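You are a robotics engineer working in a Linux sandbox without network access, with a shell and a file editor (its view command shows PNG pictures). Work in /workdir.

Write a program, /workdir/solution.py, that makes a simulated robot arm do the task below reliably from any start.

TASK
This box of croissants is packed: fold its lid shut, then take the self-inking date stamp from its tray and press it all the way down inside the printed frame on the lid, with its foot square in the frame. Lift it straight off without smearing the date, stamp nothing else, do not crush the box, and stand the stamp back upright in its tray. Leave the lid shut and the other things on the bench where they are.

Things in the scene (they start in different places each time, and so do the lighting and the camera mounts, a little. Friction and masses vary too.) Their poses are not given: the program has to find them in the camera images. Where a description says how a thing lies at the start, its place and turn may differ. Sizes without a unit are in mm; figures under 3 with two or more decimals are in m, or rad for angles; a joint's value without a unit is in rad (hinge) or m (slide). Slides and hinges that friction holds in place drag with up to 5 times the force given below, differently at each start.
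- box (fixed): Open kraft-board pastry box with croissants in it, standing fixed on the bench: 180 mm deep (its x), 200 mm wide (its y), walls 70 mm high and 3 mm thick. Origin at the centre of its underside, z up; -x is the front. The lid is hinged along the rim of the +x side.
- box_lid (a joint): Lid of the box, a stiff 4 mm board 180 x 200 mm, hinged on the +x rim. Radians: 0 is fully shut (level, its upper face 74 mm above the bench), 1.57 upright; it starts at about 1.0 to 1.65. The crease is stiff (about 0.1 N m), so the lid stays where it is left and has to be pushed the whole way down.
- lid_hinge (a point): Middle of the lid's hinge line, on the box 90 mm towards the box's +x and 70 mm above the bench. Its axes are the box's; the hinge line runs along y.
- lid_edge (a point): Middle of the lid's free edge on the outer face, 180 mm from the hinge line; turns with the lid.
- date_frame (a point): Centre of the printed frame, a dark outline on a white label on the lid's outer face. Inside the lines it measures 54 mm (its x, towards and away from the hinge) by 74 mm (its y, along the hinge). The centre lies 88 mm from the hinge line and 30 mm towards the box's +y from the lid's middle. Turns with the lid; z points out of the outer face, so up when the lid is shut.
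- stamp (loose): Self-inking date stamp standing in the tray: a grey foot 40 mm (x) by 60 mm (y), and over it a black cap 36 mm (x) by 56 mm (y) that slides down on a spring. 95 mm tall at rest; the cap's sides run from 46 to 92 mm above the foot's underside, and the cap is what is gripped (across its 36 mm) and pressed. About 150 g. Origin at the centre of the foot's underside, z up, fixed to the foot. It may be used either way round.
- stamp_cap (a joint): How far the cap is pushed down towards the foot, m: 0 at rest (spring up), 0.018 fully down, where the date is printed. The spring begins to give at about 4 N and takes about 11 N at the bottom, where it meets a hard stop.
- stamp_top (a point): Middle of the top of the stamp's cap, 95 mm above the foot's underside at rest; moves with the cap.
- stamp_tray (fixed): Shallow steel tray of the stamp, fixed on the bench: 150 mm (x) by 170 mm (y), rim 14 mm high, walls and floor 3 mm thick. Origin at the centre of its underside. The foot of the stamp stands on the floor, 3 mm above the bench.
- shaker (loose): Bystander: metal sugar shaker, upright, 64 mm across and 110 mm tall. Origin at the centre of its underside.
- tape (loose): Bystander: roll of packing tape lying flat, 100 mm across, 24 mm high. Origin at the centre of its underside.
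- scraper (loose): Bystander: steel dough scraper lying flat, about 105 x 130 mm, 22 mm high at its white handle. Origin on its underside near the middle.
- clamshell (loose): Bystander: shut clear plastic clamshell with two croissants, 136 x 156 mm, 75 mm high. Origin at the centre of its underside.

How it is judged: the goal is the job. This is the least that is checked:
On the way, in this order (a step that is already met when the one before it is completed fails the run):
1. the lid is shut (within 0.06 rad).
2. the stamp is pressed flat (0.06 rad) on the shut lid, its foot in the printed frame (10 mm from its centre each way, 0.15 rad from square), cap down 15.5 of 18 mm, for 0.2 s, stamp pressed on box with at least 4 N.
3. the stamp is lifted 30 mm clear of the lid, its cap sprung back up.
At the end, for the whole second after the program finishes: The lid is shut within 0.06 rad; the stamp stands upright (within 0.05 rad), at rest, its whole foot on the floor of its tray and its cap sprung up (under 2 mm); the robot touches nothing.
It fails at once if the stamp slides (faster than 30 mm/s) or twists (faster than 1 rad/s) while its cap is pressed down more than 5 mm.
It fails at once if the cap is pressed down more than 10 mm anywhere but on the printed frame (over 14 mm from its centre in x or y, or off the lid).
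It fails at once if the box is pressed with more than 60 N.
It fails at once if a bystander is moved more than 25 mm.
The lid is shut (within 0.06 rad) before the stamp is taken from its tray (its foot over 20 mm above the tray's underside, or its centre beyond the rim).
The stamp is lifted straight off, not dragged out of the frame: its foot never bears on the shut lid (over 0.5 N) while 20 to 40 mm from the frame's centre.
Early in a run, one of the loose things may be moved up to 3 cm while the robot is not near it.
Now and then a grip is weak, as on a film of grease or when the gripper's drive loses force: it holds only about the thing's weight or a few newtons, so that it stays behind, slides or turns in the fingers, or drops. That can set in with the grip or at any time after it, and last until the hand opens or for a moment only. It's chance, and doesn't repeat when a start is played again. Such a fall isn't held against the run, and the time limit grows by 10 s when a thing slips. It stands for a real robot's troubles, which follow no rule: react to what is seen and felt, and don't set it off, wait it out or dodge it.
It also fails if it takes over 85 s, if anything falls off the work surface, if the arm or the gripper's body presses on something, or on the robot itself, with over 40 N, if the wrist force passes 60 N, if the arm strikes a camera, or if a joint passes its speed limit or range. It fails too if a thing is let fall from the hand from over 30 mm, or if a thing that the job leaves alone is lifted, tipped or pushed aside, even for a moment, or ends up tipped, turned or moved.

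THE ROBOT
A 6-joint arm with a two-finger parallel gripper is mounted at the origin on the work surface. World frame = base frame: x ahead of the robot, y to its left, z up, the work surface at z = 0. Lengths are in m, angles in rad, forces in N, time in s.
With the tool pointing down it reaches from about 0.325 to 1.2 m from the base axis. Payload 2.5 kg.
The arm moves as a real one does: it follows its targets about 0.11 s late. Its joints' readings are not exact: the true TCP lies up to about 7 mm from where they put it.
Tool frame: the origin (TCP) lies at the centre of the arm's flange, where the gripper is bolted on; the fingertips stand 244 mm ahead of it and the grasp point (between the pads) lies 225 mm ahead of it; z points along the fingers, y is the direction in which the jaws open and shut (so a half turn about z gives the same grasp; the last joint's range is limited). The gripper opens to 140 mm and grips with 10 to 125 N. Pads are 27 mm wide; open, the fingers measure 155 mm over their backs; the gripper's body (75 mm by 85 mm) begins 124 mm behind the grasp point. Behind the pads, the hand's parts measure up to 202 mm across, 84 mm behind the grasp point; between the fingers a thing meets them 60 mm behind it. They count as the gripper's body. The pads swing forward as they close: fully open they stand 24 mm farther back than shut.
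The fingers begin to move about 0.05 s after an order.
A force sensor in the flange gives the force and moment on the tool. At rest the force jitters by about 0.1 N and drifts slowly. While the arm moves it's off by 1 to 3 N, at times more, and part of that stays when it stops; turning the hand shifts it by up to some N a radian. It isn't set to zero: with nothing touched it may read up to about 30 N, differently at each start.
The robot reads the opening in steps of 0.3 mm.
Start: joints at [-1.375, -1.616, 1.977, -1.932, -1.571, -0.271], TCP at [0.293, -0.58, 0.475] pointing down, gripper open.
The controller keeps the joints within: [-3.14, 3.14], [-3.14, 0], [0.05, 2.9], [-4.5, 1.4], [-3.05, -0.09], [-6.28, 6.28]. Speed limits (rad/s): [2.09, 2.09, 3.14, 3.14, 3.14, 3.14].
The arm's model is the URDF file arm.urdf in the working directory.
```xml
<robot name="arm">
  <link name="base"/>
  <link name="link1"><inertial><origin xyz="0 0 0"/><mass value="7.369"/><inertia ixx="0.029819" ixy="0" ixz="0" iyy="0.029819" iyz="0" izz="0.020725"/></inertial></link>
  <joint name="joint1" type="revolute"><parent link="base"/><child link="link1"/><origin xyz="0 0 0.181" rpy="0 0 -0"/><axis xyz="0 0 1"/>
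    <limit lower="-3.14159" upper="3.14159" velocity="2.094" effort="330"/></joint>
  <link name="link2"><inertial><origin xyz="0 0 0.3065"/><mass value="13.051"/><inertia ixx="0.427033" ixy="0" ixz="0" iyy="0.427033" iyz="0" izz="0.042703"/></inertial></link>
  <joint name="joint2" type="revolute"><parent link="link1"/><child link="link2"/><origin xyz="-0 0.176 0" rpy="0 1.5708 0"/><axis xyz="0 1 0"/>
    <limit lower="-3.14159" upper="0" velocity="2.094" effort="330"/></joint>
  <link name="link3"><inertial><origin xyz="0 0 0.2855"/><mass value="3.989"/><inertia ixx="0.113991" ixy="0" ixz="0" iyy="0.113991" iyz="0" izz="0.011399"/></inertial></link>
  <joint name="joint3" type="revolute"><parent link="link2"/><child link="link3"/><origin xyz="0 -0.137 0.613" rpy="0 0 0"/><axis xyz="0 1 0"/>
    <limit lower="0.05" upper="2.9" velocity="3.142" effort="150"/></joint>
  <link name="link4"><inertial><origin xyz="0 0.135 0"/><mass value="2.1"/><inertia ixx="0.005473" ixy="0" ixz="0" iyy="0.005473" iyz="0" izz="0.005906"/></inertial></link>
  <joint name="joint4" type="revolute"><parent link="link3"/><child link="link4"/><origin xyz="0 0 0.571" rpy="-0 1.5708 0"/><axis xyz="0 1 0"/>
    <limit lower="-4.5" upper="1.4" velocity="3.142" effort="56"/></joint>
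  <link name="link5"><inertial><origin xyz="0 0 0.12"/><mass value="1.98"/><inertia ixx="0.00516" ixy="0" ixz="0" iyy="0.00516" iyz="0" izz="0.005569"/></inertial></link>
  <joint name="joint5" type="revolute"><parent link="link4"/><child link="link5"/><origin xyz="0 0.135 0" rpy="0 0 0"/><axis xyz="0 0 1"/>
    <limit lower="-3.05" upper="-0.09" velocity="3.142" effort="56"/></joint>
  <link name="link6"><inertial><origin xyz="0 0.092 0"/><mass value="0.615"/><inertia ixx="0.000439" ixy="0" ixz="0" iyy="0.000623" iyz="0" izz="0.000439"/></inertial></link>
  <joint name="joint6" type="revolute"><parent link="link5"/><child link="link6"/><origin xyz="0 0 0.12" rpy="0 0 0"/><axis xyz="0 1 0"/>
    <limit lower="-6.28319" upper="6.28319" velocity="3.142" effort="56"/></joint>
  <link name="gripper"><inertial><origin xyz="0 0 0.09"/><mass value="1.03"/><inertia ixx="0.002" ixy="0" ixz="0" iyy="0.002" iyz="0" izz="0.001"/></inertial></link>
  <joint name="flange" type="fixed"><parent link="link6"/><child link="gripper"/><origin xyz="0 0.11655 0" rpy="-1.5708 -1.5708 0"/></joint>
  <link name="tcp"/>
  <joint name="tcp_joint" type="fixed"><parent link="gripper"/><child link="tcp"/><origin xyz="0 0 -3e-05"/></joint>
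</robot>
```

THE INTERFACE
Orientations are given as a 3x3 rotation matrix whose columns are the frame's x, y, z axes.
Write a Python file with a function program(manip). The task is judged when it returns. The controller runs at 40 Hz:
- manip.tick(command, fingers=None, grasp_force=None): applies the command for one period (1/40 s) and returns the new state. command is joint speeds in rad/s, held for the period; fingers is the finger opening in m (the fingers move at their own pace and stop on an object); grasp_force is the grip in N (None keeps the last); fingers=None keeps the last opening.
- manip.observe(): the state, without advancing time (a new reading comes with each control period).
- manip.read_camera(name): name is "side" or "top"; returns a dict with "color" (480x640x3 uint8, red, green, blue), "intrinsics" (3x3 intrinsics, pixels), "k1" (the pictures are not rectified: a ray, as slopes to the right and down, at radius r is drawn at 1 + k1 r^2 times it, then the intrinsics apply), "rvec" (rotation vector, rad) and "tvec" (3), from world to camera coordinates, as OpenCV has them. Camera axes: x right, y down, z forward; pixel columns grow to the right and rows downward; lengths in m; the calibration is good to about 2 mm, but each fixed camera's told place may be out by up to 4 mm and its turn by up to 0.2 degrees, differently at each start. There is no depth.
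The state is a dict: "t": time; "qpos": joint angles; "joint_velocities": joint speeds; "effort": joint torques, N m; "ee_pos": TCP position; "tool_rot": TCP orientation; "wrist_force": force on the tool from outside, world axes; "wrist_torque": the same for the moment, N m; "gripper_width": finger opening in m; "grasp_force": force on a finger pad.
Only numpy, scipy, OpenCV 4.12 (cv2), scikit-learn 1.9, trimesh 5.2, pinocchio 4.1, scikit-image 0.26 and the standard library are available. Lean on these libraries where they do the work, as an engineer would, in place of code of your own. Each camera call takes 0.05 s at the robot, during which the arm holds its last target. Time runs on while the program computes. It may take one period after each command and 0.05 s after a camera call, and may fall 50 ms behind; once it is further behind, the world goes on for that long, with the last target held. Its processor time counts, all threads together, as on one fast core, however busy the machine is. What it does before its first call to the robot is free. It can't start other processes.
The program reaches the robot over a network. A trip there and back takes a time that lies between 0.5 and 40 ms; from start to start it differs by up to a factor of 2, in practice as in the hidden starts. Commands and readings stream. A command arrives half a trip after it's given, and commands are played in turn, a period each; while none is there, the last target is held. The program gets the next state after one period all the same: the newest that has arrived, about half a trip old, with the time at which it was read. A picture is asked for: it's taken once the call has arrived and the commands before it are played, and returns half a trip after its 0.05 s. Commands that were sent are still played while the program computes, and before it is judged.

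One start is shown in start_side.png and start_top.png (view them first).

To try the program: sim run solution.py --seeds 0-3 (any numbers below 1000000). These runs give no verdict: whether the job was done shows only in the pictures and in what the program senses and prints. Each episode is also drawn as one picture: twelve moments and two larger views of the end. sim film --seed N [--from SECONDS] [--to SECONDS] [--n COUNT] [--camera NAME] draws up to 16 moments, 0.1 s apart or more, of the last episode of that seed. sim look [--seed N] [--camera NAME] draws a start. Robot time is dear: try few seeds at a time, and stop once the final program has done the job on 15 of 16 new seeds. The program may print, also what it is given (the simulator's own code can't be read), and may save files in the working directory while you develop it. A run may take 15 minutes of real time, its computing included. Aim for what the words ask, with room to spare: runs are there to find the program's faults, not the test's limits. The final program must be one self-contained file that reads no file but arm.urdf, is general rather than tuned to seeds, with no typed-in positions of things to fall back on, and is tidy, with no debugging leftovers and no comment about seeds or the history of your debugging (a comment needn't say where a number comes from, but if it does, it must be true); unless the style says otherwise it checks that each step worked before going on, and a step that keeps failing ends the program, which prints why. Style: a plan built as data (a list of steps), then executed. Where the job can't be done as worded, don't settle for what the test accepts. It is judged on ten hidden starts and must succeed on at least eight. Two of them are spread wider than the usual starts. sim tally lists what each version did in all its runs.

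View /workdir/start_side.png

View /workdir/start_top.png

```bash
cd /workdir; ls -la; sim --help; nproc; python -V
```

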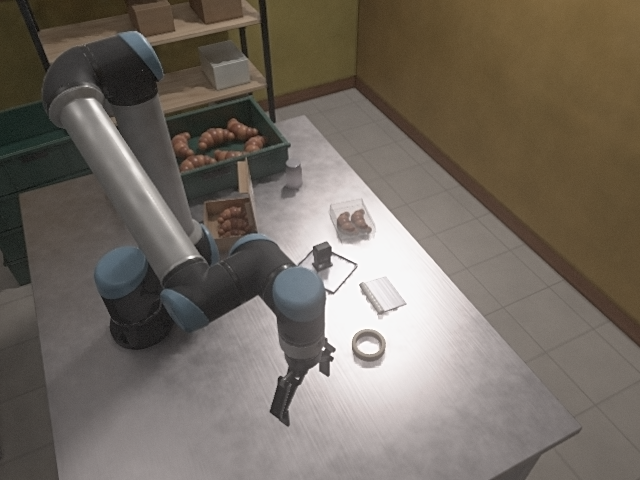

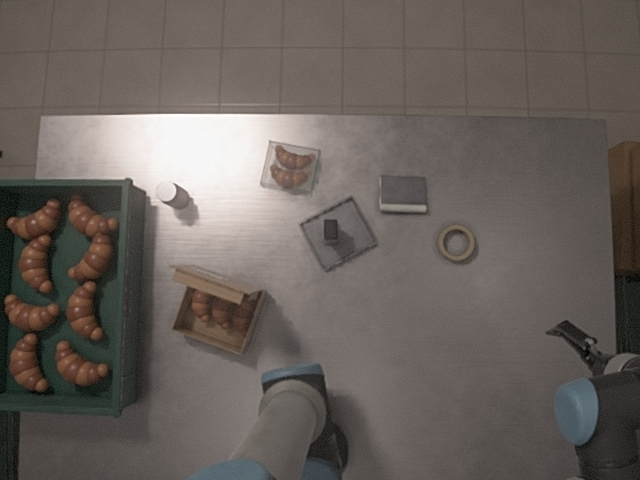

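```text
total 788
drwxr-xr-x  3 agent agent   4096 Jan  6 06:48 .
drwxr-xr-x 23 root  root    4096 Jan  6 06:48 ..
-rw-r--r--  1 agent agent   2861 Jan  1  1970 arm.urdf
drwxr-xr-x  2 agent agent   4096 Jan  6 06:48 pics
-rw-r--r--  1 agent agent 387472 Jan  1  1970 start_side.png
-rw-r--r--  1 agent agent 401057 Jan  1  1970 start_top.png
usage: sim [-h] {run,look,film,tally} ...

positional arguments:
  {run,look,film,tally}

options:
  -h, --help            show this help message and exit
4
Python 3.13.15
```

```bash
cd /workdir; for c in run look film tally; do sim $c --help; done; ls pics; sim look --seed 1; sim look --seed 2 --camera top; ls pics
```

```text
usage: sim run [-h] [--seeds SEEDS] [--film] program

positional arguments:
  program

options:
  -h, --help     show this help message and exit
  --seeds SEEDS
  --film
usage: sim look [-h] [--seed SEED] [--camera CAMERA]

options:
  -h, --help       show this help message and exit
  --seed SEED
  --camera CAMERA
usage: sim film [-h] [--seed SEED] [--from START] [--to STOP] [--n N]
                [--camera CAMERA]

options:
  -h, --help       show this help message and exit
  --seed SEED
  --from START
  --to STOP
  --n N
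  --camera CAMERA
usage: sim tally [-h] [program]

positional arguments:
  program

options:
  -h, --help  show this help message and exit
picture: /workdir/pics/look_1.png
picture: /workdir/pics/look_2.png
look_1.png
look_2.png
```

```bash
cd /workdir; mkdir -p dev data; cat > dev/cap.py <<'E'
import numpy as np, pickle, time, os, glob
def program(manip):
    out={'s':manip.observe()}
    for n in ('top','side'):
        out[n]=[manip.read_camera(n) for _ in range(4)]
    out['s2']=manip.observe()
    k=len(glob.glob('/workdir/data/cap_*'))
    name='/workdir/data/cap_%d.pkl'%time.time_ns()
    pickle.dump(out,open(name,'wb'))
    print(name,out['s2']['t'])
    for n in ('top','side'):
        c=out[n][0]; print({k:v for k,v in c.items() if k!='color'})
    print(out['s'])
E
sim run dev/cap.py --seeds 0-0; ls data pics
```

View /workdir/pics/look_1.png

```text
seed 0: ran (1.72 s)
  peaks (forces smoothed over 0.04 s; joint_speed as a share of its limit): {'wrist_N': 0.03, 'joint_speed': 0.0}
  printed:
    /workdir/data/cap_1799218166043752827.pkl 0.4167
    {'intrinsics': array([[469.56538935,   0.        , 325.29781165],
           [  0.        , 469.56538935, 242.08181043],
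           [  0.        ,   0.        ,   1.        ]]), 'k1': -0.06630447720056996, 'rvec': array([ 2.14667566, -2.1590937 ,  0.14767137]), 'tvec': array([-0.04812134,  0.59783796,  1.22187725])}
    {'intrinsics': array([[530.21999689,   0.        , 315.27464799],
           [  0.        , 530.21999689, 234.12392688],
           [  0.        ,   0.        ,   1.        ]]), 'k1': 0.024293481025015683, 'rvec': array([ 2.28673394, -0.51741585,  0.23107727]), 'tvec': array([-0.54845498,  0.25649071,  1.62055218])}
    {'t': 0.0, 'qpos': array([-1.37502417, -1.61631325,  1.97744628, -1.93189097, -1.57079983,
           -0.27106291]), 'joint_velocities': array([ 0.00068236, -0.00079176, -0.00217722, -0.00059652, -0.00250698,
            0.00016661]), 'effort': array([ 5.24524636e-03, -4.03024323e+01, -4.45817368e+01, -4.24182061e+00,
           -2.24438810e-03,  3.85220012e-03]), 'ee_pos': array([ 0.29250077, -0.58046183,  0.47509056]), 'tool_rot': array([[ 4.50062264e-01, -8.92997177e-01, -1.09033030e-05],
           [-8.92997177e-01, -4.50062264e-01,  3.69657409e-05],
           [-3.79174675e-05, -6.90026624e-06, -9.99999999e-01]]), 'wrist_force': array([  5.33975404,   9.89462614, -16.54999892]), 'wrist_torque': array([ 0.2999306 , -0.02802195,  0.08147281]), 'grasp_force': 0.0, 'gripper_width': 0.139896}
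1 run
data:
cap_1799218166043752827.pkl

pics:
look_1.png
look_2.png
```

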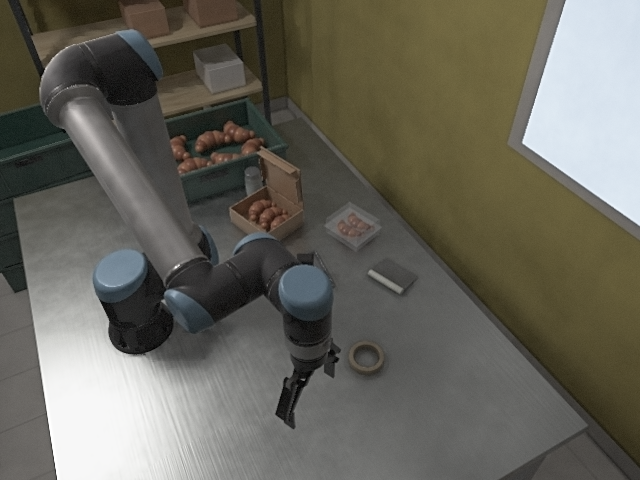

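```bash
cd /workdir; cat > dev/t1.py <<'E'
import pickle,glob,cv2,numpy as np, pinocchio as pin
d=pickle.load(open(glob.glob('data/cap_*')[0],'rb'))
for n in ('top','side'):
    c=d[n][0];R=cv2.Rodrigues(c['rvec'])[0];print(n,-R.T@c['tvec'],R[2])
    a=np.array([x['color'] for x in d[n]],float);print(a.std(0,ddof=1).mean())
    cv2.imwrite(f'pics/z_{n}.png',cv2.resize(a.mean(0)[130:370,140:460,::-1].astype(np.uint8),None,fx=4,fy=4,interpolation=cv2.INTER_CUBIC))
m=pin.buildModelFromUrdf('arm.urdf');D=m.createData()
pin.framesForwardKinematics(m,D,d['s']['qpos'])
for i in range(1,7):print(D.oMi[i].translation)
E
python dev/t1.py
```

View /workdir/pics/z_top.png

View /workdir/pics/z_side.png

```text
top [ 0.42826592 -0.04800308  1.29112119] [ 0.13411825 -0.00282507 -0.99096131]
2.2041519828024945
side [ 0.05473683 -1.13042257  1.30840682] [ 0.3178493   0.64977875 -0.69047766]
1.513864399299386
[0.    0.    0.181]
[0.17263801 0.03423622 0.181     ]
[0.03282974 0.03494367 0.79336521]
[ 0.13673825 -0.48902062  0.5916093 ]
[ 0.26915945 -0.46275988  0.5916093 ]
[ 0.29250233 -0.58046761  0.59160382]
```

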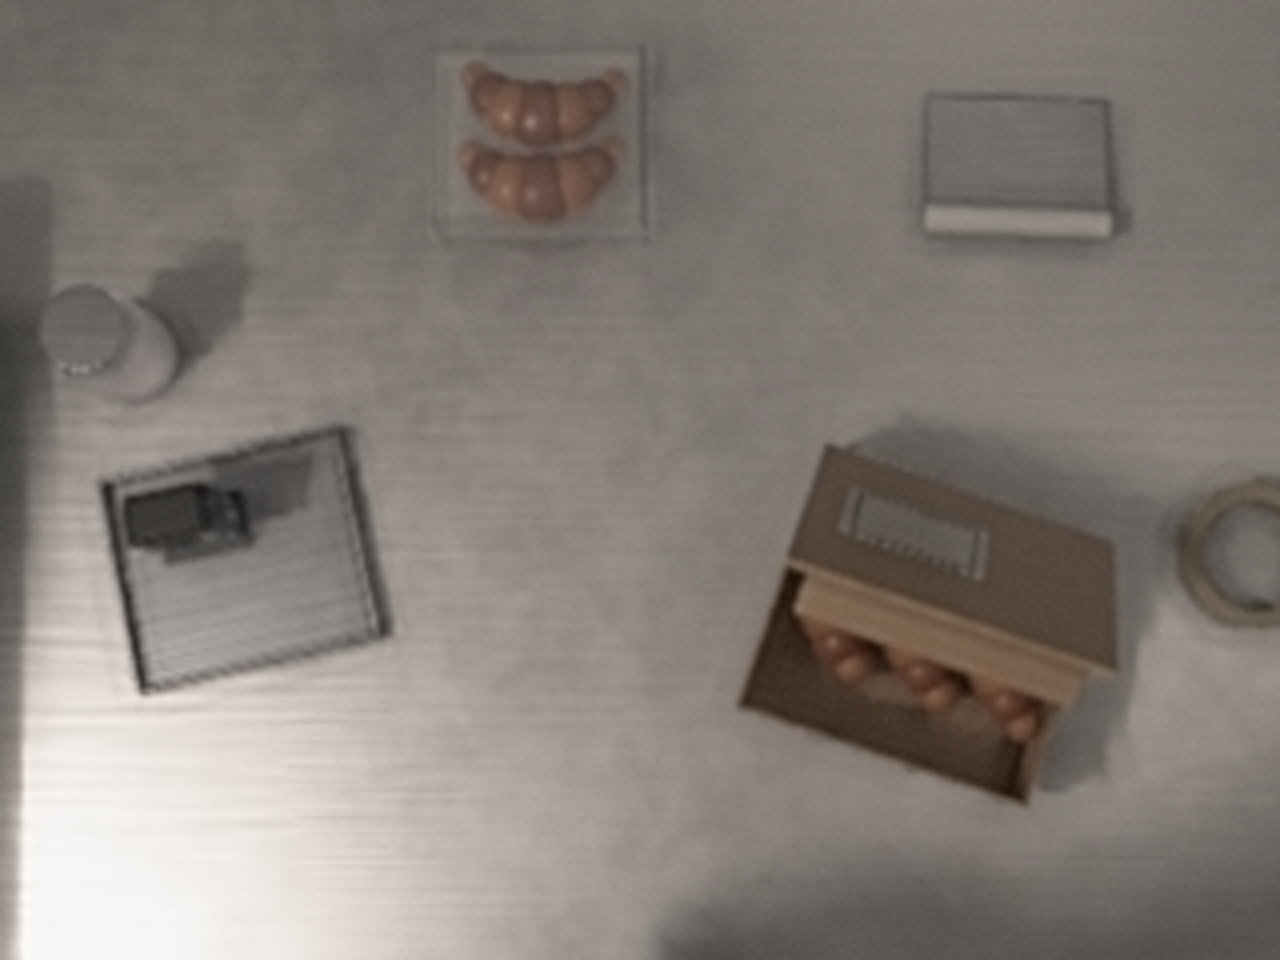

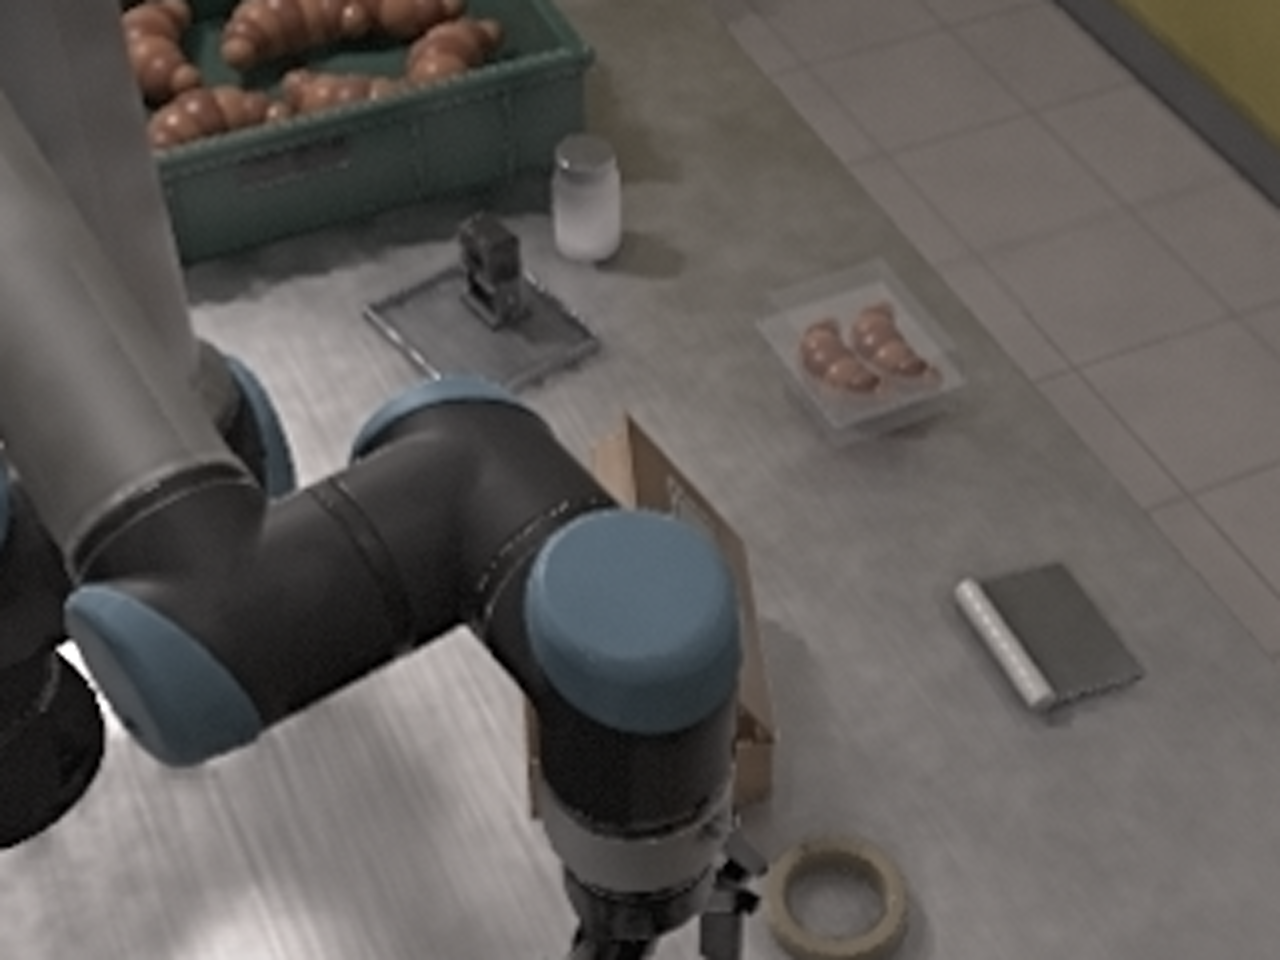

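```bash
cd /workdir; rm data/*; cat > dev/cap.py <<'E'
import numpy as np, pickle, time
def program(manip):
    s=manip.observe()
    T=40
    for i in range(T):
        u=(i+.5)/T
        manip.tick([-0.75*30*u*u*(1-u)**2/(T/40),0,0,0,0,0])
    for i in range(8): manip.tick(np.zeros(6))
    out={'s':manip.observe()}
    for n in ('top','side'):
        out[n]=[manip.read_camera(n) for _ in range(3)]
    name='/workdir/data/cap_%d.pkl'%time.time_ns()
    pickle.dump(out,open(name,'wb'))
    print('FILE',name)
E
cat > dev/run.sh <<'E'
#!/bin/bash
# usage: run.sh prog seeds prefix
sim run $1 --seeds $2 > /tmp/out.txt 2>&1
cat /tmp/out.txt
awk -v p=$3 '/^seed/{s=$2; sub(":","",s)} /FILE/{print "mv " $2 " /workdir/data/" p "_" s ".pkl"}' /tmp/out.txt | bash
E
chmod +x dev/run.sh; time dev/run.sh dev/cap.py 0-11 look | tail -5
cat > dev/sheet.py <<'E'
import pickle,cv2,numpy as np
for n,box in (('top',(100,400,110,530)),('side',(100,400,130,550))):
    ims=[]
    for s in range(12):
        d=pickle.load(open(f'data/look_{s}.pkl','rb'))
        a=np.mean([x['color'] for x in d[n]],0).astype(np.uint8)[box[0]:box[1],box[2]:box[3],::-1]
        ims.append(a)
    cv2.imwrite(f'pics/z_{n}.png',np.vstack([np.hstack(ims[i:i+4]) for i in (0,4,8)]))
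E
python dev/sheet.py
```

View /workdir/pics/z_top.png

View /workdir/pics/z_side.png

```text
seed 8 drawn, picture: /workdir/pics/film_13_8.png
seed 9 drawn, picture: /workdir/pics/film_13_9.png
seed 10 drawn, picture: /workdir/pics/film_13_10.png
seed 11 drawn, picture: /workdir/pics/film_13_11.png
12 run

real	0m38.494s
user	0m0.072s
sys	0m0.035s
```

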